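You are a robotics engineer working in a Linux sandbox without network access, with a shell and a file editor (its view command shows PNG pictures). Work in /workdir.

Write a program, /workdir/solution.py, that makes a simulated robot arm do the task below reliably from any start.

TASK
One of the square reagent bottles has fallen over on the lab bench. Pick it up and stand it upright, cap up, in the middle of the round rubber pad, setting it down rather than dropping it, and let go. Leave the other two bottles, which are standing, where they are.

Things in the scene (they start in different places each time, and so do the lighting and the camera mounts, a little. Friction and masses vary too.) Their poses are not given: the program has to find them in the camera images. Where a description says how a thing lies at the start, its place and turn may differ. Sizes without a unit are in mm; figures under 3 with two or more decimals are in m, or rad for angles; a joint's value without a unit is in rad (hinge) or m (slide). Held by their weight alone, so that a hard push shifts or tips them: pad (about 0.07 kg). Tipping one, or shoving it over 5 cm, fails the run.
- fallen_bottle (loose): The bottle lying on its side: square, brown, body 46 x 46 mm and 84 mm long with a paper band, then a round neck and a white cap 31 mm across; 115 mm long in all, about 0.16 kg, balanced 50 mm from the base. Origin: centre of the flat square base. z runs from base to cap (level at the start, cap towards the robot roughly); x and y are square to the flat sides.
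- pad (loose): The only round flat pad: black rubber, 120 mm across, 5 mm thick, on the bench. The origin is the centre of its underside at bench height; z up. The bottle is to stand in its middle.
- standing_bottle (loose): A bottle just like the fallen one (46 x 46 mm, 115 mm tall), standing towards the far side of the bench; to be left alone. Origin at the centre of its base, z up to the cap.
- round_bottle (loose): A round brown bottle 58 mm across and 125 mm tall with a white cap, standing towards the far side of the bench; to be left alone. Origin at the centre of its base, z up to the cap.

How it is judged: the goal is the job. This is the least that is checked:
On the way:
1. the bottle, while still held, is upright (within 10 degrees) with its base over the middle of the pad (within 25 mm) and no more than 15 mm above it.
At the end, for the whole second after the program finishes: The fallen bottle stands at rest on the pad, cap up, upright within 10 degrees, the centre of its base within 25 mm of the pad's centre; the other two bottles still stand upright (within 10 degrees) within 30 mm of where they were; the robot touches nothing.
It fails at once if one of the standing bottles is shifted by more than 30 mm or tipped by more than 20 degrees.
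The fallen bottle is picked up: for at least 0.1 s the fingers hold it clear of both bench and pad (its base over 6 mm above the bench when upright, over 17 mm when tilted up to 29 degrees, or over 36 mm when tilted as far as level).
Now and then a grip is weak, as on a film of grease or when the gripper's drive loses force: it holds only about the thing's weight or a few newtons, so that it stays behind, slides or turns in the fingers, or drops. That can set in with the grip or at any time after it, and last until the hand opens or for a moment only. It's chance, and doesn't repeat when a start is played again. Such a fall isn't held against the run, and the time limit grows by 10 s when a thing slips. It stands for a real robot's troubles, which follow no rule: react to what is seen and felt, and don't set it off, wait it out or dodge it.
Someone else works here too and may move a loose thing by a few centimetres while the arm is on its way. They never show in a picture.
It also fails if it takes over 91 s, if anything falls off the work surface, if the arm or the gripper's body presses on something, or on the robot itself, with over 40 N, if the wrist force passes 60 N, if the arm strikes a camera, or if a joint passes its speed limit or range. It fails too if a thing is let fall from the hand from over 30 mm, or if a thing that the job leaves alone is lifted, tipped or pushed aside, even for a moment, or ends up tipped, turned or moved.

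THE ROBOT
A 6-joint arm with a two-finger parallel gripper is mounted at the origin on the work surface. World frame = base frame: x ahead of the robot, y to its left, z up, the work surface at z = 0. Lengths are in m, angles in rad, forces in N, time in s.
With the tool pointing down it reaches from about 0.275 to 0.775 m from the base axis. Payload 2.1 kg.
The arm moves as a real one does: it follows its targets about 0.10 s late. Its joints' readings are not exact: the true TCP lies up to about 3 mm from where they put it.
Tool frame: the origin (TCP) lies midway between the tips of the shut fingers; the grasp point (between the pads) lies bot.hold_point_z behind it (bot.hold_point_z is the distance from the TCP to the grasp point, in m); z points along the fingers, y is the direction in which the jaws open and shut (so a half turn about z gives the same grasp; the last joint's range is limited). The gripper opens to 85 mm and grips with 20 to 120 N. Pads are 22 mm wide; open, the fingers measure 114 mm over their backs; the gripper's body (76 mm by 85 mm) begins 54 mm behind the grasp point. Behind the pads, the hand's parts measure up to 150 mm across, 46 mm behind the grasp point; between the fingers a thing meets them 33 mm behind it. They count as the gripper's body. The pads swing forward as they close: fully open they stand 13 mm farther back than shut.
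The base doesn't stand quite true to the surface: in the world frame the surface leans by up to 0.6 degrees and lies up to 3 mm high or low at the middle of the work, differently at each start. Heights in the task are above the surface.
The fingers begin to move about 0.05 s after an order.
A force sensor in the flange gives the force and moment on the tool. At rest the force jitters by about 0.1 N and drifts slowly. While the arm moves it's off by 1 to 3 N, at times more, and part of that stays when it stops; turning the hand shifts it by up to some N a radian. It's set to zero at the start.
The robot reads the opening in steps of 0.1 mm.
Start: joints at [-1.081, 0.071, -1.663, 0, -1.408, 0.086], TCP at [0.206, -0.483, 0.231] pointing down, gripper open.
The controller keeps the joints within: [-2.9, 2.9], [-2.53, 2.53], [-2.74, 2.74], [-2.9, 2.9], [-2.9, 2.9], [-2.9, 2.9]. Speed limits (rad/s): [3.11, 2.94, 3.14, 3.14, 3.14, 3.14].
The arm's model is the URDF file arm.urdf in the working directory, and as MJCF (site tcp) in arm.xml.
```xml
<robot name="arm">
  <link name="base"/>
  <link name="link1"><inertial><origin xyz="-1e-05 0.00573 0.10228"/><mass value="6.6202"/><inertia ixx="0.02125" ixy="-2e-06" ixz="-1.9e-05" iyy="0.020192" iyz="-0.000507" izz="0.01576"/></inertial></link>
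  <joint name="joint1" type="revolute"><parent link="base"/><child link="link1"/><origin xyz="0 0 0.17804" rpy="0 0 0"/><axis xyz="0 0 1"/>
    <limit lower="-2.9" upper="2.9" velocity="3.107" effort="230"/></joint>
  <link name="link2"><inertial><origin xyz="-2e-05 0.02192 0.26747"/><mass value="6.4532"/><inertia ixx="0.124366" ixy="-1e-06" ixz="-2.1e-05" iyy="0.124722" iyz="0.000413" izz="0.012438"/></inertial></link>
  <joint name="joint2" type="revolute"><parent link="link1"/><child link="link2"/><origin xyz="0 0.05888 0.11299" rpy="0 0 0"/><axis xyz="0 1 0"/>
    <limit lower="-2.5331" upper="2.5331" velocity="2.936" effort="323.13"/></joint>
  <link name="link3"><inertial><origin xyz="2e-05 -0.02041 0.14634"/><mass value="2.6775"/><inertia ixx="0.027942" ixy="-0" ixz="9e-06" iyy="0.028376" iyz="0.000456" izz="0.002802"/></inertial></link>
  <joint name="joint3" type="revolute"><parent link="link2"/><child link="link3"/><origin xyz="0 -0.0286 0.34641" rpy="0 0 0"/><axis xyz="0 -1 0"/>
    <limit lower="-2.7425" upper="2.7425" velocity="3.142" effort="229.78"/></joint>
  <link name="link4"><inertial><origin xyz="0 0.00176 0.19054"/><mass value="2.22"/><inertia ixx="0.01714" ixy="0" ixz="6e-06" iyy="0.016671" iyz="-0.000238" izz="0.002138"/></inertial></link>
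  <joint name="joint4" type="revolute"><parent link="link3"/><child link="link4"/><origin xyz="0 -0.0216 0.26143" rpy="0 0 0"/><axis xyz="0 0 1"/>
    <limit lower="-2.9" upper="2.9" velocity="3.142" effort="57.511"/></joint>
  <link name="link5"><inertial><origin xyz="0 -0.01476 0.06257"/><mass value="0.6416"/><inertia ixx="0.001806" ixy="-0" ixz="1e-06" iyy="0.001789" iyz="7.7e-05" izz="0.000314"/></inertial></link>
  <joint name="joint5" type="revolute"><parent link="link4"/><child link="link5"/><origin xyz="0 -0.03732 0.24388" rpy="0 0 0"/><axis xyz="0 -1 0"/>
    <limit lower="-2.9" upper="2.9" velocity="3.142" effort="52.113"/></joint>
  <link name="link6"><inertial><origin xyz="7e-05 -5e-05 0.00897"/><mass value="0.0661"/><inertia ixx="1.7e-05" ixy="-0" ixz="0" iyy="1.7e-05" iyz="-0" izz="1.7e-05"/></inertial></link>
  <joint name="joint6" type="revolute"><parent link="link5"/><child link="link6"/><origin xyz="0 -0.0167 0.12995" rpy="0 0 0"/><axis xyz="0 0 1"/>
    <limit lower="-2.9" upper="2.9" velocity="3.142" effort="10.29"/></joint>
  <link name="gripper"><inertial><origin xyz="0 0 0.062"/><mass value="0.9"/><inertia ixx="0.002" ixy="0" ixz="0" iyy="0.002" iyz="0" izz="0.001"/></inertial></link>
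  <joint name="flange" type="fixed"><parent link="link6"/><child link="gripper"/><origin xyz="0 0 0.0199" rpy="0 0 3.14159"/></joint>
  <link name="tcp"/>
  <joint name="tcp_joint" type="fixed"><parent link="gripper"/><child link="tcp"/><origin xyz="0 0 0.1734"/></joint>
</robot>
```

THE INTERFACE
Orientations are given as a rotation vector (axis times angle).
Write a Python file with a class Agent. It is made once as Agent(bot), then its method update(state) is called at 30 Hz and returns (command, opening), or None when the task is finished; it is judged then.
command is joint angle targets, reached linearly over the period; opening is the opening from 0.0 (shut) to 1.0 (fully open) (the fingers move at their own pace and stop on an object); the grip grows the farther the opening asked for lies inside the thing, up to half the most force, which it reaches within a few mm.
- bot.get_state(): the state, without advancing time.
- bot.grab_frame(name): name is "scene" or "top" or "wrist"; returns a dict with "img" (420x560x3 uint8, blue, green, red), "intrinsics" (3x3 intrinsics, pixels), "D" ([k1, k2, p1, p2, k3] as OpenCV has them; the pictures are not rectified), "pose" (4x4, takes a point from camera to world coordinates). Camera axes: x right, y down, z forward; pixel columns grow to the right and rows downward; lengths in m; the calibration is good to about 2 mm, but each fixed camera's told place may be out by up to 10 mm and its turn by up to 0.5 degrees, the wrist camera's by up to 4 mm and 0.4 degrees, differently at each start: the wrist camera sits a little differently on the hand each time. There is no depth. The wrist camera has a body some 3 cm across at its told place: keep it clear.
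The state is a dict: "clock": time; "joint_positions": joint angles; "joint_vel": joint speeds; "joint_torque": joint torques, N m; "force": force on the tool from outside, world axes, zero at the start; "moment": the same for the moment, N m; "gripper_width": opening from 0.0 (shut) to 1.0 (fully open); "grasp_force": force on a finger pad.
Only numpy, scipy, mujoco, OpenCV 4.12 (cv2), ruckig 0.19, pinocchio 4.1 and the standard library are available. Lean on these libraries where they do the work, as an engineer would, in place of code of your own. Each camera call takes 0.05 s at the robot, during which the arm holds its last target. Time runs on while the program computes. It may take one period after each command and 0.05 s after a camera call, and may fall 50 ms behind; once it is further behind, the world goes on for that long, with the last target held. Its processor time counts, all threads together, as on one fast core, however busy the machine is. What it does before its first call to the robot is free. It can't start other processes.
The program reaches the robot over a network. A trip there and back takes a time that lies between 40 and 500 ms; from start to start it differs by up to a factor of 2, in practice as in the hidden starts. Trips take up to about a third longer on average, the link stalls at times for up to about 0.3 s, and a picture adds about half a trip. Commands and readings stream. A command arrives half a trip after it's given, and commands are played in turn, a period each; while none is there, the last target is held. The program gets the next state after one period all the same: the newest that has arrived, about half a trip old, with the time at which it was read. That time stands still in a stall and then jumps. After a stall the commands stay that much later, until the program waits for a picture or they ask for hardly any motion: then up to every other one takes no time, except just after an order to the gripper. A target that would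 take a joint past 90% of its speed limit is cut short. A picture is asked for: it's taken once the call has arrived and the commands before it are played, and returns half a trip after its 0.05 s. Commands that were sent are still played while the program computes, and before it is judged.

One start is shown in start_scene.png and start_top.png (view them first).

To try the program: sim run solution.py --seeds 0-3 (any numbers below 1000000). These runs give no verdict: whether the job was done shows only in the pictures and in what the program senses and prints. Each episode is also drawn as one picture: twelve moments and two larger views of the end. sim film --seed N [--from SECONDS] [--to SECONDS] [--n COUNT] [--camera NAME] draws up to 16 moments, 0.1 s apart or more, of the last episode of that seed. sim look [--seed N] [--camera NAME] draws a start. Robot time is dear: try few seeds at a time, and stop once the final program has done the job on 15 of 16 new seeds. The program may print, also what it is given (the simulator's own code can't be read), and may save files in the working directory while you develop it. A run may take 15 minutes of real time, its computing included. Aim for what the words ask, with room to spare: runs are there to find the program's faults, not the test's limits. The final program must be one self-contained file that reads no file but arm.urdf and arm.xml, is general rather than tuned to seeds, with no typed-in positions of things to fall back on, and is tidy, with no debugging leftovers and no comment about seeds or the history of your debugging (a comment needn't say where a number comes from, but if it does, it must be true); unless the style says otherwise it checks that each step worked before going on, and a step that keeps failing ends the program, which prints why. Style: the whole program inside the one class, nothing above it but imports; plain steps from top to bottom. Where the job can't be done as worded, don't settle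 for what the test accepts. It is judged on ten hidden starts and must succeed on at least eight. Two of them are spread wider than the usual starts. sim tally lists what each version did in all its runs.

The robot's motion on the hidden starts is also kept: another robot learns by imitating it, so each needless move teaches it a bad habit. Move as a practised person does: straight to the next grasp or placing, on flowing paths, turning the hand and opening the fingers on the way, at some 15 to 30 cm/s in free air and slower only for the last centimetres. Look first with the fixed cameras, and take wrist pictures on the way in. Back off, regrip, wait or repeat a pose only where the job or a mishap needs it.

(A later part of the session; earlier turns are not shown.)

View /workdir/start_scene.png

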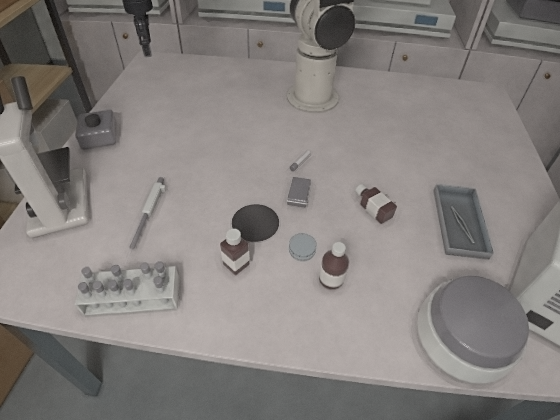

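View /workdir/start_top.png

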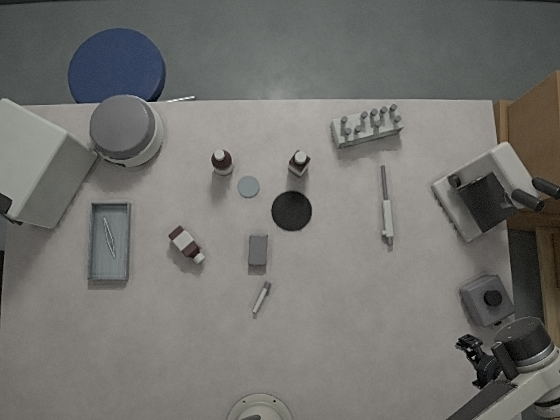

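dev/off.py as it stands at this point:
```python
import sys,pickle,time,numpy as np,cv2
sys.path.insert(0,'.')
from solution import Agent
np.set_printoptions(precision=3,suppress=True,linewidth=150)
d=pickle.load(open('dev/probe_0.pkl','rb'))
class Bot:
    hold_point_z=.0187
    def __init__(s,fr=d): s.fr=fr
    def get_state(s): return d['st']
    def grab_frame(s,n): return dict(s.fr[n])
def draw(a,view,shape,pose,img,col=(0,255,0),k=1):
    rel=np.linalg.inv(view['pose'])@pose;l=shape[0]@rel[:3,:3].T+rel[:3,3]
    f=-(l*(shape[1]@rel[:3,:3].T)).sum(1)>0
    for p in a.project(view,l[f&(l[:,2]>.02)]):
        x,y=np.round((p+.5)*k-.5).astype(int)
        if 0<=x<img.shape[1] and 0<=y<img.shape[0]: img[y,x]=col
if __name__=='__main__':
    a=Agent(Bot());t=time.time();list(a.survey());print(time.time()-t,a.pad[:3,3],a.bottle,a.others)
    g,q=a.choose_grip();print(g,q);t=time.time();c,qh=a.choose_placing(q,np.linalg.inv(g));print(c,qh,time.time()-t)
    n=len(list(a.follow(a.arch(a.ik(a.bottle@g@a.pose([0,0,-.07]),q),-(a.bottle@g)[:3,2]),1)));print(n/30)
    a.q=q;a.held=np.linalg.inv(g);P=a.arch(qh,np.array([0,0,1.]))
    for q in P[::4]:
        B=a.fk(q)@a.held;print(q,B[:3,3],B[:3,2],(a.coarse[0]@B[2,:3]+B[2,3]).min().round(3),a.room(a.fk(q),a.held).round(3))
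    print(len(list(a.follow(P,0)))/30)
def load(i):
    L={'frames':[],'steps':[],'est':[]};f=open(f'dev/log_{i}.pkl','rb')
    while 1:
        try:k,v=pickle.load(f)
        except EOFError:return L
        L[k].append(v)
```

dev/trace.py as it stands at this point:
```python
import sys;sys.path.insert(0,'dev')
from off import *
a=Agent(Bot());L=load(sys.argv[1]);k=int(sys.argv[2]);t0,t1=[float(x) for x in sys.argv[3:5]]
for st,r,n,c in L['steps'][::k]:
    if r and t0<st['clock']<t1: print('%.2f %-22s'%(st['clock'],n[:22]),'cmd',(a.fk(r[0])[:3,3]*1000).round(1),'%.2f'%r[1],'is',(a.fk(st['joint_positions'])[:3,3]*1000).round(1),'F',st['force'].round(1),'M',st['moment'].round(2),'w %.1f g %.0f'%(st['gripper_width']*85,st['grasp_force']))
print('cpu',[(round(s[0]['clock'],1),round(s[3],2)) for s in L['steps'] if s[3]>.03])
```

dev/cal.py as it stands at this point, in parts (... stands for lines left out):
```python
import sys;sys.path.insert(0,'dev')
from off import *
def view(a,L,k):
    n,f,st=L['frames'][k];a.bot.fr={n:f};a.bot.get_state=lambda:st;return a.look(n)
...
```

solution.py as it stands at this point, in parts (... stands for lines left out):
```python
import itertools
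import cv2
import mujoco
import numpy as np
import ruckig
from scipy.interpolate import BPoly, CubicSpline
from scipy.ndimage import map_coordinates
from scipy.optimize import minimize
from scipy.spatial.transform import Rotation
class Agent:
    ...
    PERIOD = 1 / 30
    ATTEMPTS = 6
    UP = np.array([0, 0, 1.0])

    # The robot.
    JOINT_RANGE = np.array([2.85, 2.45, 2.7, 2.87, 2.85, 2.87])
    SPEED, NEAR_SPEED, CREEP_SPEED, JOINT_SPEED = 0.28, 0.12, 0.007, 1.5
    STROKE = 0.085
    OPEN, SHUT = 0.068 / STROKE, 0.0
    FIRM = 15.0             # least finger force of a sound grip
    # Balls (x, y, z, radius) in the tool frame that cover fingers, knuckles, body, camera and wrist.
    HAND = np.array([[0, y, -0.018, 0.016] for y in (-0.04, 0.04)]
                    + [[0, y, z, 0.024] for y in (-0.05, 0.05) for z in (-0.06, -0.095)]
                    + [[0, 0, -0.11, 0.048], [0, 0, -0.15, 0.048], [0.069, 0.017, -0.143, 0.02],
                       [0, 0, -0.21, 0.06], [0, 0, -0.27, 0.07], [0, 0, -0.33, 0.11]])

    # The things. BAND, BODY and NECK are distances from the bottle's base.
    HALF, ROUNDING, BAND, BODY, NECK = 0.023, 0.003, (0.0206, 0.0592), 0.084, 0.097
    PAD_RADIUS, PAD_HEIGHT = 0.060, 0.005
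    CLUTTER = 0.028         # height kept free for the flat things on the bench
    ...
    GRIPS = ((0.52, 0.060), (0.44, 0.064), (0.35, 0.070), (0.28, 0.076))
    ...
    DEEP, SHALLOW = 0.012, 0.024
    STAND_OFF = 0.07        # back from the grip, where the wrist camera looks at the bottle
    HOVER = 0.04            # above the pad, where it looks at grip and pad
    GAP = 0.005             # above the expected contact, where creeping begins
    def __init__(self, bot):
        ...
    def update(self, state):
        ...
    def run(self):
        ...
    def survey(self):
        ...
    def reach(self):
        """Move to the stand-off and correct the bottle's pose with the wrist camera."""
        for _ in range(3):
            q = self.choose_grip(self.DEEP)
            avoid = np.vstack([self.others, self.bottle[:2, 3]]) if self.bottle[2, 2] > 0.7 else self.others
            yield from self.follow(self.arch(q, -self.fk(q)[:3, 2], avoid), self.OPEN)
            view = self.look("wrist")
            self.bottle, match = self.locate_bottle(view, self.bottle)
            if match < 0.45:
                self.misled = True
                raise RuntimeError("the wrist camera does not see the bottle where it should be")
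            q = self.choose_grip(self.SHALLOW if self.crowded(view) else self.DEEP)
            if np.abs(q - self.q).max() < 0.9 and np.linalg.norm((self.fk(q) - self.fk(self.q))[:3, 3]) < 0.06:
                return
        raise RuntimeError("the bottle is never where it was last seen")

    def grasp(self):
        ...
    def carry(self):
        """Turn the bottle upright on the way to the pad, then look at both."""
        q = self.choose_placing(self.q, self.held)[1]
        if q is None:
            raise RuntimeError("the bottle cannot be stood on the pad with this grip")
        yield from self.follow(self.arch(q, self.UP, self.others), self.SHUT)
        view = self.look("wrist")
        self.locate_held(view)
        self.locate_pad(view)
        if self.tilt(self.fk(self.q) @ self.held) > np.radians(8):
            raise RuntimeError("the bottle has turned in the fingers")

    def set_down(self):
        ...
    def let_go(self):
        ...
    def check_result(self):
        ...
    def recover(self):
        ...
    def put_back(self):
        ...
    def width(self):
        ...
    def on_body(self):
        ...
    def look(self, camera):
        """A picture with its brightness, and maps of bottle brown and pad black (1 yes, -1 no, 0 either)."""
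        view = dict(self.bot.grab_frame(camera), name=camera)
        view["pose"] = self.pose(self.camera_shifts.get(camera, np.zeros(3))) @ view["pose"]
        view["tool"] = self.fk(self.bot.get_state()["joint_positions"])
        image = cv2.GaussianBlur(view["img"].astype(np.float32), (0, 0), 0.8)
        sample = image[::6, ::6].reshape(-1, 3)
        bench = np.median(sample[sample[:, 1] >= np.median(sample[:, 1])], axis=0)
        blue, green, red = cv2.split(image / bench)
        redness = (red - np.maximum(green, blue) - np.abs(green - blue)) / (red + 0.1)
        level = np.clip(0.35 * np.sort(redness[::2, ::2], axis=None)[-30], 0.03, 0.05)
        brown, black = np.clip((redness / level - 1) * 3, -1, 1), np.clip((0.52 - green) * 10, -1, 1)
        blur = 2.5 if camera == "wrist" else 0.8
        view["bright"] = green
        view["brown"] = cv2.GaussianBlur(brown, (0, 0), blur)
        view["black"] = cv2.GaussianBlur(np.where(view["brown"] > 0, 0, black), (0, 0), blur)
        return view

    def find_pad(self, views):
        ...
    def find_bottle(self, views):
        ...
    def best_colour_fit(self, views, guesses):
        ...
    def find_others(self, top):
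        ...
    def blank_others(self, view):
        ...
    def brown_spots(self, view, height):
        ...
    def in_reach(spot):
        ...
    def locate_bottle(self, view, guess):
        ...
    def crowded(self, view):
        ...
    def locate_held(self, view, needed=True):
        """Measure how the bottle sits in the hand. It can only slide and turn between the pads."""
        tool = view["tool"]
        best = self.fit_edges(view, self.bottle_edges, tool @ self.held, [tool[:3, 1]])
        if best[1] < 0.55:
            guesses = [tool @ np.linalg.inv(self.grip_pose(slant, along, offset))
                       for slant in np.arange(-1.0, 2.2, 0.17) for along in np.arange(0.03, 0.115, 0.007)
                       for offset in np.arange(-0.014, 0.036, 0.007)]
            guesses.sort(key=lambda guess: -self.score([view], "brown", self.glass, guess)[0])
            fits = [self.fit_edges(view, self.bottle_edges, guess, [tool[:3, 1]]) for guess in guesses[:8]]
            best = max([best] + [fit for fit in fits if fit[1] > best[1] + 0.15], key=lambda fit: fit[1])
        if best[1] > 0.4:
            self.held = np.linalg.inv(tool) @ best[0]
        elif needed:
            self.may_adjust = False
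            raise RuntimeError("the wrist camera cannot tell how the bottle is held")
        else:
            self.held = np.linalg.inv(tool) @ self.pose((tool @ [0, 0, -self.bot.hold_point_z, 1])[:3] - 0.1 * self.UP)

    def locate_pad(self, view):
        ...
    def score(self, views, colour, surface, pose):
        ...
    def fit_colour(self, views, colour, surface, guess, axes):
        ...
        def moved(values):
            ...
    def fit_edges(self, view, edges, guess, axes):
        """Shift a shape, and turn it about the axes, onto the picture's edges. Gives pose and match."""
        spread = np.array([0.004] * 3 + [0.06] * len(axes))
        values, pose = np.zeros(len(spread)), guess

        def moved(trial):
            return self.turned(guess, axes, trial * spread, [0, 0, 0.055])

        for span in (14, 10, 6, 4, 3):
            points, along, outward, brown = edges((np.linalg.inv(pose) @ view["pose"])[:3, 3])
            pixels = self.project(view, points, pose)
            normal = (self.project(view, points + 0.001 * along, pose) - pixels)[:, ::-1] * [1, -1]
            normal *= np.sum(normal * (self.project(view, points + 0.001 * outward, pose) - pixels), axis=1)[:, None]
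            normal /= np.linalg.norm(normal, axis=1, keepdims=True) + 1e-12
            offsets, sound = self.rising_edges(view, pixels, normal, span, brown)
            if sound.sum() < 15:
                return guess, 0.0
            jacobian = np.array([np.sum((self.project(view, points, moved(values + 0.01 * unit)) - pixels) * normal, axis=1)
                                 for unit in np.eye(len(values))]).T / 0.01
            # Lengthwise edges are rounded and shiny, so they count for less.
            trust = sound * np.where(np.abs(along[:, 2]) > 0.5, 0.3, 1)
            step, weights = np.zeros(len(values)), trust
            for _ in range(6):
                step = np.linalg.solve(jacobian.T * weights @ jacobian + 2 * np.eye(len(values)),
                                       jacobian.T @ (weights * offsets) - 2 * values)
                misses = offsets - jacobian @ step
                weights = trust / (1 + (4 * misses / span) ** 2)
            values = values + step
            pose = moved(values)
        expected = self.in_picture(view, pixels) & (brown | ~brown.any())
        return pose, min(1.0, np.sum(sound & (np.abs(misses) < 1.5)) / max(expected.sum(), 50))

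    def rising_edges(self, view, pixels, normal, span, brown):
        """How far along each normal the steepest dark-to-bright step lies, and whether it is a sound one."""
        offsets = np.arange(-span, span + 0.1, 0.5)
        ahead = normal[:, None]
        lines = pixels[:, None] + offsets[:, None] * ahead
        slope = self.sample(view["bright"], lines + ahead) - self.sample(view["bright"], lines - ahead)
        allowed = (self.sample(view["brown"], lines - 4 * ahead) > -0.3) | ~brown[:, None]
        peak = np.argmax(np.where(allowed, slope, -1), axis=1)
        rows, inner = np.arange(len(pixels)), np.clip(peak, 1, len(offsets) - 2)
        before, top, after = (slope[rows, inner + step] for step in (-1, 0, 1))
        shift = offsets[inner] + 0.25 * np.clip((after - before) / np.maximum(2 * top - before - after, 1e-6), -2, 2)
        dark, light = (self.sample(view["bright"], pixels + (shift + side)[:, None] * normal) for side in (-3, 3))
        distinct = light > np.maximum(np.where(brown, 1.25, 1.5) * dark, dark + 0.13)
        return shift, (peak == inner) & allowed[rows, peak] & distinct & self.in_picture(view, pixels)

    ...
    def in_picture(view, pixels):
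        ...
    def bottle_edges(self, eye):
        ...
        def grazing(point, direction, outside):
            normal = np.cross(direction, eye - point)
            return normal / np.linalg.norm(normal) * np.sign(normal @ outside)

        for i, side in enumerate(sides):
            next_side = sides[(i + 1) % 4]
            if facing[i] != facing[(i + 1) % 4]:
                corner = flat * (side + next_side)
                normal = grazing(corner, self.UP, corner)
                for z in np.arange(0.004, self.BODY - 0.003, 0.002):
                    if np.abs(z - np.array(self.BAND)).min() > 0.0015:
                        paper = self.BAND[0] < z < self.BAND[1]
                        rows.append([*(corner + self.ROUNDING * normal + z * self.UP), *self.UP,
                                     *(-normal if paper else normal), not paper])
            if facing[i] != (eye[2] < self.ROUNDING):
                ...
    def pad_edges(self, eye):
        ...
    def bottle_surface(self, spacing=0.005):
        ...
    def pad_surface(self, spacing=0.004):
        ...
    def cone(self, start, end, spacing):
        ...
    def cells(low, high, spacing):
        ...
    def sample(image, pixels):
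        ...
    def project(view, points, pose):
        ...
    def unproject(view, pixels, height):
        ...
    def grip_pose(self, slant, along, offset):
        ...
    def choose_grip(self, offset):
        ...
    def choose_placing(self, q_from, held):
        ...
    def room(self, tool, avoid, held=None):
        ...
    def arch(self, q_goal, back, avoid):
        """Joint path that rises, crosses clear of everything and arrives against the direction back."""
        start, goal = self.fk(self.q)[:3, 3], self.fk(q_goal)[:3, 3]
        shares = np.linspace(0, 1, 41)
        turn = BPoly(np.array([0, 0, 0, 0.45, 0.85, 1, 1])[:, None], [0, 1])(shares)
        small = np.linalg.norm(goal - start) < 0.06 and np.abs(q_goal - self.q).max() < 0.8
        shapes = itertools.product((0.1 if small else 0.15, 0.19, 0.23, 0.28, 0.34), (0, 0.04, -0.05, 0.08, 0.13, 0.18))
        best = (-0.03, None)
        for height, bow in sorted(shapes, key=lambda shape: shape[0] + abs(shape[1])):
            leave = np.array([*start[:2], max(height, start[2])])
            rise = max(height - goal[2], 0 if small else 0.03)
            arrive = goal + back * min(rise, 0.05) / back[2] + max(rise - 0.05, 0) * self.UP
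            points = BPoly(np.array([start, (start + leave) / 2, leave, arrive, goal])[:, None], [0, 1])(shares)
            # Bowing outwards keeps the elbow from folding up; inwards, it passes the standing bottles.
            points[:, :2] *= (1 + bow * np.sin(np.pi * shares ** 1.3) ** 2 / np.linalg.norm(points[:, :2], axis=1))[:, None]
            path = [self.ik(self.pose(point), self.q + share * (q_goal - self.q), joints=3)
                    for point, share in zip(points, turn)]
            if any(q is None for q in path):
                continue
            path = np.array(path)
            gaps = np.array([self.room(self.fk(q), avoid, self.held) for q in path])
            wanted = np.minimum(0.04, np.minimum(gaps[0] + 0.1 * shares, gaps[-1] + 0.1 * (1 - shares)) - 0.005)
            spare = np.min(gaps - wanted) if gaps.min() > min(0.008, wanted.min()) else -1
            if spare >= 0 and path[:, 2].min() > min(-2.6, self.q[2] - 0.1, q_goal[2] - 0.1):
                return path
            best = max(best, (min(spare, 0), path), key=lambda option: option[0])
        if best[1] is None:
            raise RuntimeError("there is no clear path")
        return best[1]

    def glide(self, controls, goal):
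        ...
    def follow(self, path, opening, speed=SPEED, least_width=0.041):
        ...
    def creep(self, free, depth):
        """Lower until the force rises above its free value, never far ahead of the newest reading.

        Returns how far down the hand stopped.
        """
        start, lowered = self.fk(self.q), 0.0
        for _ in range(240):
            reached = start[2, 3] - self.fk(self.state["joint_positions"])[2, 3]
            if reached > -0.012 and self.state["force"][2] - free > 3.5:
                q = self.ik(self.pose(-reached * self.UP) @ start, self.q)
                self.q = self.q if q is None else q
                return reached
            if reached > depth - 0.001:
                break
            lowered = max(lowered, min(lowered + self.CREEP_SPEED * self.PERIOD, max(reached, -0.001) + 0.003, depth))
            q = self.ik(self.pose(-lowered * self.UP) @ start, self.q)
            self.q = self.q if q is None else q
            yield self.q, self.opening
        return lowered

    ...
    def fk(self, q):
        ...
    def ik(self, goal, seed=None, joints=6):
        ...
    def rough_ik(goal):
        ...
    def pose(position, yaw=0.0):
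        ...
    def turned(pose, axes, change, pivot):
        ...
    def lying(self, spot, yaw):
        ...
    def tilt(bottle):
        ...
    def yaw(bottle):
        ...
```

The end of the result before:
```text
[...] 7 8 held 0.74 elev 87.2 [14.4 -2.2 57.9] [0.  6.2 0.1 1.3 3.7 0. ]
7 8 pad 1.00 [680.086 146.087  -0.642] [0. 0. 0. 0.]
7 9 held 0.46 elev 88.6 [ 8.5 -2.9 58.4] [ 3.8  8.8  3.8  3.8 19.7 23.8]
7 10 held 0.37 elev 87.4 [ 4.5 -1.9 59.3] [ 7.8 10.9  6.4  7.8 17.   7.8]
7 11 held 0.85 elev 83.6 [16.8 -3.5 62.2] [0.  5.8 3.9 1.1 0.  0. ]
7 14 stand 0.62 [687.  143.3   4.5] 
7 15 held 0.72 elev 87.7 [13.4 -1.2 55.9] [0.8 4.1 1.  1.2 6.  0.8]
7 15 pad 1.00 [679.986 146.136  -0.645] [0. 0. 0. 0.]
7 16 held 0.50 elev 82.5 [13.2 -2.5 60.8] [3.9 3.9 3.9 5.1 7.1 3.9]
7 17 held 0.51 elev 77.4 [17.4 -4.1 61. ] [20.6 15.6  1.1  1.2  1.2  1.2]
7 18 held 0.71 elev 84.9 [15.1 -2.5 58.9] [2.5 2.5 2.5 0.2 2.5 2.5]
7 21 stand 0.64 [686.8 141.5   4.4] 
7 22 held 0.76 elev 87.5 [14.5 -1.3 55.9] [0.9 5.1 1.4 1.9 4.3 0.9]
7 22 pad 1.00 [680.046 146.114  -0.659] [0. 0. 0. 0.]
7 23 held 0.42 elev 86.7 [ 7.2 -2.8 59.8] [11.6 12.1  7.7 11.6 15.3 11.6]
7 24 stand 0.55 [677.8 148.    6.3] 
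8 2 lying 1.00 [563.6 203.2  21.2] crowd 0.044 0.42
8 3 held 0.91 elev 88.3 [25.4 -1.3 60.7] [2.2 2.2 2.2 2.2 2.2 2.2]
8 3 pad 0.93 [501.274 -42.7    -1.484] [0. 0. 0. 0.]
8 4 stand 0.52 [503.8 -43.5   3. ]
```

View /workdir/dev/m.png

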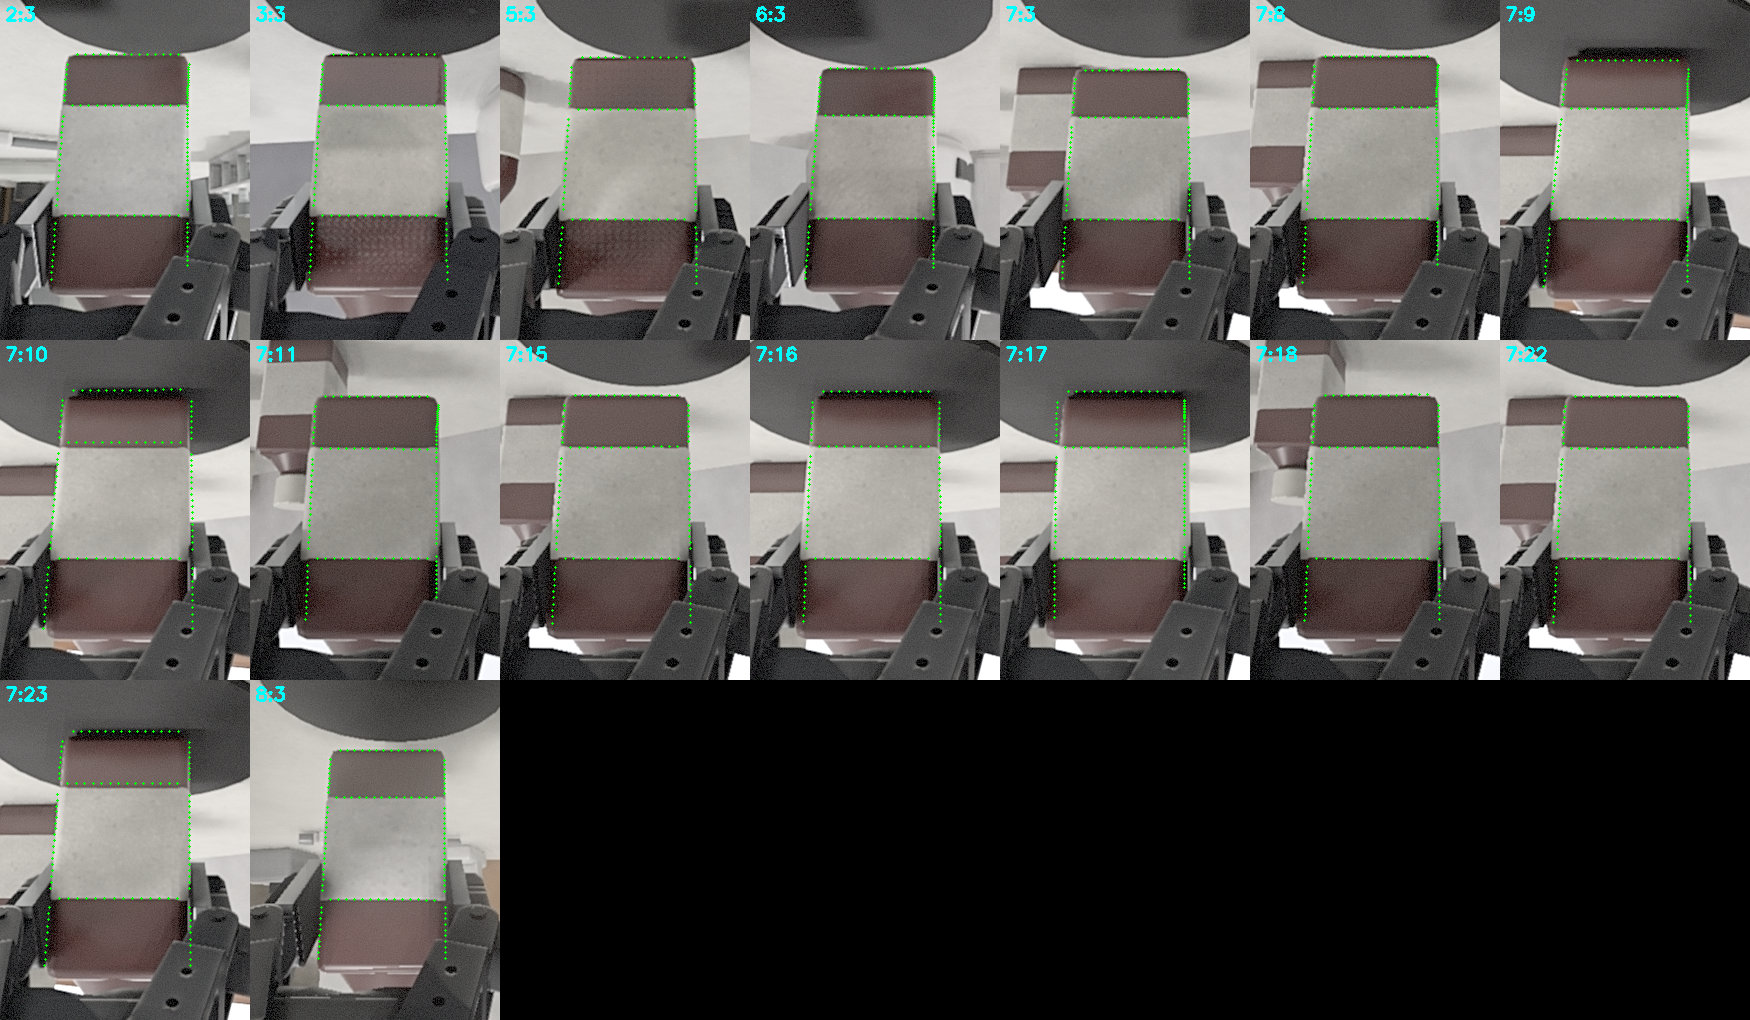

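```bash
cd /workdir; python3 - <<'E'
import sys;sys.path.insert(0,'dev')
from off import *
a=Agent(Bot())
for i in (1,2,3,5,6,7,8):
    L=load(i)
    for k,(n,f,st) in enumerate(L['frames']):
        if n=='wrist':
            M=np.linalg.inv(a.fk(st['joint_positions']))@f['pose']
            prev=[s for s in L['steps'] if s[0]['clock']<st['clock']-.02]
            print(i,k,(M[:3,3]*1e3).round(1),np.degrees(cv2.Rodrigues(M[:3,:3])[0][:,0]).round(2),'vel %.3f'%abs(st['joint_vel']).max())
E
python3 dev/trace.py 7 2 35.5 39.5
```

```text
1 2 [  67.2   17.1 -142.6] [-12.31 -12.39  89.34] vel 0.006
1 3 [  69.4   17.  -143.6] [-12.08 -12.23  89.47] vel 0.002
1 4 [  68.2   17.9 -143.6] [-12.29 -12.25  89.46] vel 0.008
2 2 [  67.5   16.5 -142.6] [-12.23 -12.43  89.32] vel 0.005
2 3 [  69.9   16.2 -143.1] [-12.01 -12.26  89.35] vel 0.003
2 4 [  68.6   17.8 -143.3] [-12.27 -12.21  89.45] vel 0.002
3 2 [  67.3   17.  -142.7] [-12.31 -12.37  89.3 ] vel 0.003
3 3 [  69.7   16.8 -143.5] [-12.07 -12.22  89.45] vel 0.003
3 4 [  68.2   17.9 -143.2] [-12.3  -12.26  89.45] vel 0.001
5 2 [  68.8   17.1 -144.6] [-12.02 -12.16  89.39] vel 0.006
5 3 [  69.5   16.7 -143.3] [-12.06 -12.25  89.43] vel 0.003
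5 4 [  68.6   17.5 -143.4] [-12.23 -12.26  89.42] vel 0.001
6 2 [  67.9   16.9 -143.3] [-12.2  -12.35  89.42] vel 0.003
6 3 [  68.8   17.9 -143.7] [-12.18 -12.23  89.33] vel 0.003
6 4 [  68.5   17.1 -143.3] [-12.16 -12.35  89.36] vel 0.002
7 2 [  67.3   17.2 -141.9] [-12.28 -12.55  89.44] vel 0.004
7 3 [  69.8   16.6 -143.3] [-12.05 -12.25  89.38] vel 0.002
7 4 [  68.6   17.6 -143.4] [-12.24 -12.26  89.43] vel 0.002
7 7 [  69.    16.9 -143.7] [-12.16 -12.28  89.37] vel 0.011
7 8 [  66.5   17.9 -144.1] [-12.32 -12.34  89.61] vel 0.001
7 9 [  68.6   17.2 -143.6] [-12.15 -12.25  89.39] vel 0.001
7 10 [  68.7   17.4 -143.4] [-12.19 -12.28  89.41] vel 0.001
7 11 [  70.1   16.7 -143.2] [-12.11 -12.23  89.3 ] vel 0.008
7 14 [  69.3   16.6 -143.7] [-12.13 -12.29  89.36] vel 0.003
7 15 [  64.9   18.6 -144.7] [-12.49 -12.37  89.8 ] vel 0.002
7 16 [  68.6   17.2 -143.7] [-12.14 -12.23  89.41] vel 0.002
7 17 [  68.7   17.4 -143.4] [-12.19 -12.28  89.41] vel 0.002
7 18 [  67.3   17.4 -144.4] [-12.3  -12.27  89.57] vel 0.007
7 21 [  69.7   16.4 -143.6] [-12.11 -12.28  89.32] vel 0.003
7 22 [  64.9   18.5 -144.7] [-12.48 -12.38  89.8 ] vel 0.001
7 23 [  68.6   17.2 -143.7] [-12.15 -12.24  89.4 ] vel 0.001
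7 24 [  68.4   17.8 -143.3] [-12.28 -12.24  89.45] vel 0.001
8 2 [  67.8   17.1 -143. ] [-12.22 -12.37  89.41] vel 0.004
8 3 [  69.4   16.4 -142.9] [-12.09 -12.28  89.31] vel 0.003
8 4 [  68.8   17.5 -143.2] [-12.23 -12.21  89.43] vel 0.001
35.54 grasp                  cmd [688.9 141.8  55.7] 0.00 is [688.9 142.   56. ] F [ 2.   8.6 -2.5] M [0.22 0.52 0.03] w 52.5 g 0
35.62 grasp                  cmd [688.9 141.8  55.7] 0.00 is [689.  142.1  56.1] F [0.1 8.6 0.2] M [-0.07  0.32 -0.07] w 44.9 g 60
35.66 carry/follow           cmd [688.9 141.8  55.8] 0.00 is [689.  142.2  56.1] F [ 0.4  8.2 -1. ] M [-0.02  0.5  -0.13] w 44.9 g 61
35.73 carry/follow           cmd [688.9 141.8  57. ] 0.00 is [689.  142.2  56.1] F [ 0.5  8.6 -1. ] M [-0.01  0.49 -0.12] w 44.9 g 61
35.81 carry/follow           cmd [688.9 141.8  60.1] 0.00 is [689.  142.2  56.1] F [ 0.2  8.5 -0.9] M [-0.01  0.49 -0.13] w 44.9 g 61
35.88 carry/follow           cmd [688.8 141.8  65.7] 0.00 is [689.  142.2  56.1] F [0.2 8.7 0.7] M [-0.1   0.32 -0.1 ] w 44.9 g 61
35.95 carry/follow           cmd [688.7 141.9  73.1] 0.00 is [689.  142.2  56.1] F [-0.3  8.5  1. ] M [-0.18  0.34 -0.17] w 44.9 g 61
35.97 carry/follow           cmd [688.4 142.   81.3] 0.00 is [689.  142.2  56.1] F [-0.1  8.7  1.3] M [-0.21  0.31 -0.17] w 44.9 g 61
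36.03 carry/follow           cmd [687.6 142.3  89.1] 0.00 is [689.  142.2  56.1] F [-0.8  9.   2.1] M [-0.26  0.28 -0.2 ] w 44.9 g 61
36.10 carry/follow           cmd [686.3 142.9  95.2] 0.00 is [689.  142.2  56.1] F [-1.1  8.8  2.3] M [-0.27  0.28 -0.22] w 44.9 g 61
36.21 carry/follow           cmd [684.6 143.6  97.3] 0.00 is [689.  142.2  56.1] F [-0.9  8.9  1.2] M [-0.19  0.39 -0.22] w 44.9 g 61
36.27 carry/follow           cmd [683.8 143.9  95.7] 0.00 is [689.  142.2  56.5] F [ 2.   8.4 -4.3] M [0.36 0.74 0.05] w 44.9 g 61
36.33 carry/follow           cmd [683.8 143.9  95.1] 0.00 is [688.7 141.9  58.8] F [ 1.7  8.6 -4.7] M [0.38 0.77 0.03] w 44.9 g 61
36.42 carry/follow           cmd [683.8 143.9  95. ] 0.00 is [688.5 141.7  65.9] F [ 1.9  8.5 -5.1] M [0.37 0.77 0.03] w 44.9 g 61
37.50 set_down/follow        cmd [683.8 143.9  95. ] 0.00 is [683.6 143.8  94.4] F [ 2.1  8.1 -4.3] M [0.35 0.74 0.03] w 44.9 g 61
37.55 set_down/follow        cmd [683.9 143.9  94.5] 0.00 is [683.6 143.8  94.5] F [ 2.3  8.2 -4.3] M [0.35 0.73 0.03] w 44.9 g 61
37.62 set_down/follow        cmd [684.2 144.   93.2] 0.00 is [683.7 143.9  94.7] F [ 2.2  7.9 -4.4] M [0.35 0.72 0.03] w 44.9 g 61
37.68 set_down/follow        cmd [684.6 144.   90.6] 0.00 is [683.7 143.9  94.8] F [ 2.   8.4 -4.5] M [0.34 0.73 0.03] w 44.9 g 61
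37.75 set_down/follow        cmd [685.1 144.   86.8] 0.00 is [683.7 143.9  94.9] F [ 1.6  8.5 -4.4] M [0.35 0.73 0.04] w 44.9 g 61
37.82 set_down/follow        cmd [685.5 144.   81.9] 0.00 is [683.7 143.9  94.9] F [ 1.7  8.5 -4.5] M [0.33 0.73 0.03] w 44.9 g 61
37.90 set_down/follow        cmd [685.8 144.   76.5] 0.00 is [683.8 143.9  95. ] F [ 1.7  8.  -4.4] M [0.34 0.73 0.02] w 44.9 g 61
37.96 set_down/follow        cmd [686. 144.  71.] 0.00 is [683.8 143.9  95. ] F [ 1.7  8.4 -4.5] M [0.35 0.72 0.01] w 44.9 g 61
38.02 set_down/follow        cmd [686.1 144.   65.8] 0.00 is [683.8 144.   94.9] F [ 2.1  8.3 -4.5] M [0.33 0.74 0.02] w 44.9 g 61
38.09 set_down/follow        cmd [686.2 144.   61.3] 0.00 is [684.  144.4  94.6] F [ 1.8  9.  -3.6] M [0.33 0.72 0.03] w 44.9 g 61
38.17 set_down/follow        cmd [686.2 144.   57.9] 0.00 is [684.6 144.7  93.1] F [ 3.   8.  -4.8] M [0.33 0.7  0.04] w 44.9 g 61
38.24 set_down/follow        cmd [686.2 144.   55.9] 0.00 is [685.2 144.7  90.1] F [ 2.4  8.6 -3.8] M [0.33 0.71 0.04] w 44.9 g 61
38.27 set_down/follow        cmd [686.2 144.   54.9] 0.00 is [685.5 144.6  88. ] F [ 2.   8.5 -3.5] M [0.33 0.69 0.04] w 44.9 g 61
38.34 set_down/follow        cmd [686.2 144.   54.7] 0.00 is [685.6 144.2  82.6] F [ 2.1  8.6 -3.8] M [0.32 0.71 0.04] w 44.9 g 61
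38.38 set_down/follow        cmd [686.2 144.   54.6] 0.00 is [685.8 144.   79. ] F [ 3.1  8.5 -2.9] M [0.32 0.71 0.04] w 44.9 g 61
38.45 set_down/creep         cmd [686.2 144.   54.2] 0.00 is [685.9 143.9  72.9] F [ 1.7  8.1 -4.8] M [0.34 0.72 0.04] w 44.9 g 61
38.56 set_down/creep         cmd [686.2 144.   53.7] 0.00 is [685.8 143.7  63.8] F [ 3.5  9.2 -5.6] M [0.34 0.75 0.05] w 44.9 g 61
38.62 set_down/creep         cmd [686.2 144.   53.2] 0.00 is [685.8 143.7  59.4] F [ 2.3  9.1 -3.7] M [0.33 0.73 0.03] w 44.9 g 61
38.67 set_down/creep         cmd [686.2 144.   52.8] 0.00 is [685.8 143.7  57.3] F [ 2.6  9.2 -4.5] M [0.34 0.75 0.04] w 44.9 g 61
cpu [(0.0, 0.15), (3.7, 0.07), (6.5, 0.03), (8.8, 0.07), (13.5, 0.21), (16.4, 0.08), (19.8, 0.07), (21.8, 0.36), (23.4, 0.36), (24.9, 0.03), (30.1, 0.23), (33.0, 0.07), (35.6, 0.03), (36.5, 0.38), (38.7, 0.37), (40.4, 0.35), (41.8, 0.03), (46.4, 0.25), (49.3, 0.07), (51.9, 0.03), (52.7, 0.39), (55.0, 0.35), (57.6, 0.03)]
```

```bash
cd /workdir; python3 - <<'E'
s=open('solution.py').read()
def rep(a,b):
    global s
    assert s.count(a)==1,a
    s=s.replace(a,b)
rep('''    # Balls (x, y''','''    # The wrist camera's told pose in the tool frame.
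    MOUNT = np.array([[0, -0.9632, -0.2687, 0.0687], [1, 0, 0, 0.0174], [0, -0.2687, 0.9632, -0.1434], [0, 0, 0, 1]])
    # Balls (x, y''')
rep("[0.069, 0.017, -0.143, 0.02]","[*MOUNT[:3, 3], 0.02]")
rep('''        view["tool"] = self.fk(self.bot.get_state()["joint_positions"])
''','''        self.state = self.bot.get_state()
''')
old=s[s.index('        tool = view["tool"]\n'):s.index("        if best[1] > 0.4:")]
rep(old,'''        tool = view["pose"] @ np.linalg.inv(self.MOUNT)
        expected, jaw_axis = tool @ self.held, [tool[:3, 1]]
        best = self.fit_edges(view, self.bottle_edges, expected, jaw_axis)
        change = np.linalg.inv(expected) @ best[0]
        if best[1] < 0.55 or np.hypot(change[0, 3], change[2, 3]) > 0.005 or self.tilt(change) > 0.06:
            guesses = [tool @ np.linalg.inv(self.grip_pose(slant, along, offset))
                       for slant in np.arange(-1.0, 2.2, 0.17) for along in np.arange(0.03, 0.115, 0.007)
                       for offset in np.arange(-0.014, 0.043, 0.007)]
            guesses.sort(key=lambda guess: -self.score([view], "brown", self.glass, guess)[0])
            fits = [self.fit_edges(view, self.bottle_edges, guess, jaw_axis) for guess in guesses[:10]]
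            fits = sorted(fits + [best], key=lambda fit: -fit[1])[:3]
            fits = [self.fit_edges(view, self.bottle_edges, fit[0], jaw_axis) for fit in fits]
            best = max([best] + [fit for fit in fits if fit[1] > best[1] + 0.05], key=lambda fit: fit[1])
''')
rep("np.maximum(np.where(brown, 1.25, 1.5) * dark, dark + 0.13)","np.maximum(np.where(brown, 1.25, 1.5) * dark, 0.42)")
rep("(0.1 if small else 0.15,","(max(start[2], goal[2]) if small else 0.15,")
rep('''            view = self.look("wrist")
            yield self.q, self.opening
''','''            view = self.look("wrist")
''')
rep("- free > 3.5:","- free > 4:")
open('solution.py','w').write(s)
s=open('dev/cal.py').read()
s=s.replace("return a.look(n)","v=a.look(n);v['tool']=v['pose']@np.linalg.inv(a.MOUNT);return v")
open('dev/cal.py','w').write(s)
E
python3 dev/cal.py 2 3 5 6 7 8 | grep -v pad
```

```text
2 2 lying 1.00 [504.8 191.6  24.9] crowd 0.029 0.76
2 3 held 0.65 elev 88.9 [13.2 -2.4 61.1] [1.2 1.2 1.2 1.2 1.2 1.2]
2 4 stand 0.62 [564.3 -71.3   5.3] 
3 2 lying 0.91 [584.6 -94.2  25.3] crowd 0.020 0.75
3 3 held 0.63 elev 88.2 [13.6  0.  61.2] [ 5.7 10.8  3.8  5.7  5.7  5.7]
3 4 stand 0.52 [675.5 254.6   8.3] 
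5 2 lying 0.89 [541.8 -29.3  16.5] crowd 0.021 0.68
5 3 held 0.65 elev 87.7 [14.  -0.2 59.9] [0.  7.4 1.4 0.  0.  0. ]
5 4 stand 0.64 [670.5 180.7   2.7] 
6 2 lying 1.00 [ 652.8 -276.7   18.7] crowd 0.066 0.66
6 3 held 0.73 elev 88.9 [24.2 -3.9 60.1] [1.3 4.4 1.3 1.3 5.4 1.3]
6 4 stand 0.52 [628.1 146.6   7.4] 
7 2 lying 0.83 [519.5 -55.9  21.7] crowd 0.059 0.31
7 3 held 0.73 elev 88.5 [25.3 -2.5 59.8] [1.8 4.3 1.8 1.8 4.7 1.8]
7 4 stand 0.50 [684.4 146.3   4.4] 
7 7 stand 0.62 [686.7 145.    4.2] 
7 8 held 0.73 elev 87.2 [14.1 -2.4 60.3] [0.  3.2 0.1 1.2 3.7 0. ]
7 9 held 0.55 elev 87.8 [ 7.5 -2.5 58.2] [3.1 8.6 3.1 3.1 3.1 3.1]
7 10 held 0.43 elev 87.6 [ 7.2 -2.5 58. ] [2.7 2.7 3.1 2.7 2.7 2.7]
7 11 held 0.78 elev 83.8 [17.  -2.6 60.6] [2.9 5.7 3.7 2.9 2.9 2.9]
7 14 stand 0.62 [687.4 143.3   4.4] 
7 15 held 0.73 elev 87.7 [12.8 -2.2 60.3] [1.3 1.3 1.  1.2 1.3 1.3]
7 16 held 0.43 elev 87.2 [ 8.3 -2.5 58.7] [0.7 7.4 0.7 0.7 0.7 0.7]
7 17 held 0.44 elev 78.4 [17.2 -1.9 61. ] [19. 19. 19. 19. 19. 19.]
7 18 held 0.72 elev 84.9 [15.4 -2.4 60.7] [3.3 3.3 2.6 0.2 3.3 3.3]
7 21 stand 0.62 [687.9 140.8   4.1] 
7 22 held 0.77 elev 87.4 [14.  -2.2 60.3] [0.2 0.2 1.5 2.  0.2 0.2]
7 23 held 0.54 elev 87.5 [ 8.1 -2.4 58.4] [4.2 8.2 4.8 4.2 4.2 4.2]
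7 24 stand 0.52 [681.6 145.6   4.7] 
8 2 lying 1.00 [563.6 203.2  21.2] crowd 0.044 0.42
8 3 held 0.87 elev 87.9 [25.7 -0.1 59.6] [0. 0. 0. 0. 0. 0.]
8 4 stand 0.52 [503.8 -43.5   3. ]
```

```bash
cd /workdir; cp solution.py dev/v_a.py; python3 - <<'E'
s=open('solution.py').read()
def rep(a,b):
    global s
    assert s.count(a)==1,a
    s=s.replace(a,b)
rep('''                        paper = self.BAND[0] < z < self.BAND[1]
                        rows.append([*(corner + self.ROUNDING * normal + z * self.UP), *self.UP,
                                     *(-normal if paper else normal), not paper])
''','''                        # The paper may be lighter or darker than what is behind it.
                        paper = self.BAND[0] < z < self.BAND[1]
                        rows += [[*(corner + self.ROUNDING * normal + z * self.UP), *self.UP, *(way * normal), not paper]
                                 for way in ((1, -1) if paper else (1,))]
''')
rep("np.maximum(np.where(brown, 1.25, 1.5) * dark, 0.42)","np.maximum(1.2 * dark, 0.42)")
open('solution.py','w').write(s)
E
python3 dev/cal.py 2 3 5 6 7 8
```

```text
2 2 lying 1.00 [504.8 191.6  24.8] crowd 0.029 0.76
2 3 held 0.64 elev 89.1 [13.  -2.4 61.1] [3.2 3.2 3.2 3.2 3.2 3.2]
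2 3 pad 0.88 [561.382 -70.069   0.162] [0. 0. 0. 0.]
2 4 stand 0.73 [564.3 -70.9   5.5] 
3 2 lying 1.00 [584.6 -94.2  25.3] crowd 0.019 0.75
3 3 held 0.71 elev 88.5 [13.3  0.1 61.1] [ 8.7 10.5  8.7  8.7  8.7  8.7]
3 3 pad 0.78 [671.613 253.669   2.993] [0. 0. 0. 0.]
3 4 stand 0.91 [675.  254.3   8.4] 
5 2 lying 1.00 [541.7 -29.3  16.7] crowd 0.022 0.68
5 3 held 0.83 elev 87.8 [13.9  0.  59.9] [0.5 0.5 1.7 0.5 0.5 0.5]
5 3 pad 0.85 [667.016 180.103  -1.964] [0. 0. 0. 0.]
5 4 stand 0.83 [670.  181.1   2.9] 
6 2 lying 1.00 [ 652.8 -276.7   18.7] crowd 0.065 0.66
6 3 held 0.74 elev 89.1 [24.  -3.9 60.1] [1.9 4.4 1.9 1.9 6.1 1.9]
6 3 pad 0.95 [625.027 145.257   2.785] [0. 0. 0. 0.]
6 4 stand 0.75 [628.2 146.2   7.5] 
7 2 lying 0.83 [519.5 -55.9  21.6] crowd 0.059 0.31
7 3 held 0.94 elev 88.2 [25.7 -2.3 59.8] [2.6 4.3 2.6 2.6 4.8 2.6]
7 3 pad 1.00 [680.594 145.942  -0.668] [0. 0. 0. 0.]
7 4 stand 0.64 [684.5 146.5   4.4] 
7 7 stand 0.76 [687.6 145.2   4.1] 
7 8 held 1.00 elev 87.3 [14.  -2.2 60.3] [0.  2.4 0.1 1.2 3.4 0. ]
7 8 pad 1.00 [680.086 146.087  -0.642] [0. 0. 0. 0.]
7 9 held 0.74 elev 87.5 [ 7.3 -2.5 58. ] [2.3 2.3 2.3 2.3 2.3 2.3]
7 10 held 0.49 elev 87.2 [ 6.8 -2.4 57.9] [1.9 1.9 2.6 1.9 1.9 1.9]
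7 11 held 1.00 elev 84.3 [16.5 -2.4 60.5] [3.2 4.8 3.  0.7 3.2 3.2]
7 14 stand 0.71 [688.6 143.3   4.1] 
7 15 held 0.95 elev 87.5 [13.1 -2.1 60.4] [0.4 0.4 0.4 1.2 0.4 0.4]
7 15 pad 1.00 [679.986 146.136  -0.645] [0. 0. 0. 0.]
7 16 held 0.72 elev 86.5 [ 7.6 -2.5 58.4] [3.3 3.3 3.3 3.3 3.3 3.3]
7 17 held 0.63 elev 78.5 [17.2 -2.2 61. ] [19.3 15.5 17.8 17.8 17.8 17.8]
7 18 held 1.00 elev 85.0 [15.4 -2.1 60.7] [1.7 1.7 2.3 0.1 2.5 1.7]
7 21 stand 0.77 [688.9 140.9   4. ] 
7 22 held 0.99 elev 87.3 [14.3 -2.1 60.4] [0.9 0.9 0.9 1.9 0.9 0.9]
7 22 pad 1.00 [680.046 146.114  -0.659] [0. 0. 0. 0.]
7 23 held 0.73 elev 86.9 [ 7.5 -2.4 58.2] [2.2 2.2 3.8 2.2 2.2 2.2]
7 24 stand 0.67 [681.7 145.8   4.7] 
8 2 lying 1.00 [563.6 203.2  21.3] crowd 0.044 0.42
8 3 held 1.00 elev 88.7 [24.8 -0.1 59.7] [0. 0. 0. 0. 0. 0.]
8 3 pad 0.93 [501.274 -42.7    -1.484] [0. 0. 0. 0.]
8 4 stand 0.59 [503.8 -43.5   3. ]
```

```bash
cd /workdir; python3 - <<'E'
s=open('solution.py').read()
a="min(1.0, np.sum(sound & (np.abs(misses) < 1.5)) / max(expected.sum(), 50))"
assert a in s
s=s.replace(a,"weights.sum() / max(worth @ expected, 30)")
a='''            # Lengthwise edges are rounded and shiny, so they count for less.
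            trust = sound * np.where(np.abs(along[:, 2]) > 0.5, 0.3, 1)
'''
assert a in s
s=s.replace(a,'''            # Lengthwise edges are rounded and shiny, so they count for less.
            worth = np.where(np.abs(along[:, 2]) > 0.5, 0.4, 1)
            trust = sound * worth
''')
open('solution.py','w').write(s)
E
python3 dev/cal.py 2 3 5 6 7 8; python3 - <<'E'
import sys;sys.path.insert(0,'dev')
from off import *
a=Agent(Bot());L=load(3);n,f,st=L['frames'][3];a.bot.fr={n:f};v=a.look(n);T=v['pose']@np.linalg.inv(a.MOUNT);ims=[]
g=[e for e in L['est'] if e[0]==3][0][2];P,m=a.fit_edges(v,a.bottle_edges,g,[T[:3,1]])
a.held=np.linalg.inv(T)@a.turned(P,[T[:3,1]],[0,0,0,.6],[0,0,.06]);a.locate_held(v)
for Q in (P,T@a.held):
    print(Q[:3,2],Q[:3,3]);im=cv2.resize(np.clip(255*(v['img']/255.)**.7,0,255).astype(np.uint8),None,fx=3,fy=3,interpolation=cv2.INTER_CUBIC)
    for p in np.round(a.project(v,a.bottle_edges((np.linalg.inv(Q)@v['pose'])[:3,3])[0],Q)*3+1).astype(int): cv2.circle(im,tuple(map(int,p)),1,(0,255,0),-1)
    ims.append(im[350:1200,400:1000])
cv2.imwrite('dev/m.png',np.hstack(ims))
E
```

View /workdir/dev/m.png

```text
2 2 lying 0.95 [504.8 191.6  24.8] crowd 0.029 0.76
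2 3 held 0.58 elev 89.6 [12.3 -2.4 60.9] [1.6 1.6 1.6 1.6 1.6 1.6]
2 3 pad 0.76 [561.382 -70.069   0.162] [0.  0.  0.2 0. ]
2 4 stand 0.66 [564.  -71.    5.5] 
3 2 lying 0.92 [584.5 -94.2  25.4] crowd 0.019 0.75
3 3 held 0.57 elev 89.9 [11.9  0.  60.8] [8.5 9.6 6.5 8.5 8.5 8.5]
3 3 pad 0.61 [671.613 253.669   2.993] [0. 0. 0. 0.]
3 4 stand 0.65 [674.9 254.3   8.5] 
5 2 lying 0.89 [541.7 -29.3  16.8] crowd 0.022 0.68
5 3 held 0.67 elev 87.8 [13.8 -0.  59.9] [0.5 0.5 0.5 0.5 0.5 0.5]
5 3 pad 0.74 [667.016 180.103  -1.964] [0. 0. 0. 0.]
5 4 stand 0.64 [669.8 181.1   3. ] 
6 2 lying 0.95 [ 652.8 -276.7   18.7] crowd 0.065 0.66
6 3 held 0.72 elev 89.7 [23.3 -3.9 60.1] [1.9 1.9 1.9 1.9 1.9 1.9]
6 3 pad 0.74 [625.027 145.257   2.785] [0. 0. 0. 0.]
6 4 stand 0.55 [628.2 146.2   7.5] 
7 2 lying 0.76 [519.5 -55.9  21.7] crowd 0.058 0.31
7 3 held 0.77 elev 88.4 [25.6 -2.3 59.8] [1.9 1.9 1.9 1.9 1.9 1.9]
7 3 pad 0.87 [680.594 145.942  -0.668] [0. 0. 0. 0.]
7 4 stand 0.55 [684.5 146.5   4.4] 
7 7 stand 0.59 [687.5 145.2   4.1] 
7 8 held 0.87 elev 87.3 [14.  -2.2 60.3] [0.3 0.3 0.1 1.2 0.3 0.3]
7 8 pad 0.91 [680.086 146.087  -0.642] [0. 0. 0. 0.]
7 9 held 0.61 elev 87.1 [ 6.8 -2.5 57.8] [ 2.   2.   2.   2.  11.6  2. ]
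7 10 held 0.44 elev 87.0 [ 6.7 -2.4 57.8] [0.  6.1 2.5 0.  0.  0. ]
7 11 held 0.79 elev 84.4 [16.3 -2.4 60.5] [2.4 2.4 3.  2.4 2.4 2.4]
7 14 stand 0.54 [688.9 143.2   4. ] 
7 15 held 0.79 elev 87.5 [13.1 -2.1 60.4] [0.6 0.6 0.6 0.6 0.6 0.6]
7 15 pad 0.91 [679.986 146.136  -0.645] [0. 0. 0. 0.]
7 16 held 0.63 elev 86.2 [ 7.3 -2.4 58.3] [0.9 6.5 0.9 1.3 0.9 0.9]
7 17 held 0.57 elev 79.1 [17.1 -2.2 61. ] [15.9 15.5  5.1 15.9 15.9 15.9]
7 18 held 0.77 elev 85.0 [15.4 -2.1 60.7] [1.4 1.4 2.2 1.4 1.4 1.4]
7 21 stand 0.52 [689.  140.9   3.9] 
7 22 held 0.75 elev 87.3 [14.3 -2.1 60.4] [0.8 0.8 0.8 0.8 0.8 0.8]
7 22 pad 0.91 [680.046 146.114  -0.659] [0. 0. 0. 0.]
7 23 held 0.63 elev 86.8 [ 7.5 -2.5 58.1] [0.4 0.4 3.7 0.4 0.4 0.4]
7 24 stand 0.52 [681.7 145.8   4.7] 
8 2 lying 0.89 [563.6 203.2  21.3] crowd 0.044 0.42
8 3 held 0.78 elev 89.0 [24.4 -0.  59.6] [1.8 1.8 1.8 1.2 1.8 1.8]
8 3 pad 0.68 [501.274 -42.7    -1.484] [0.  0.  0.2 0. ]
8 4 stand 0.51 [503.8 -43.5   3. ] 
[ 0.001 -0.001  1.   ] [0.669 0.251 0.045]
[-0.144  0.025  0.989] [0.67  0.251 0.049]
```

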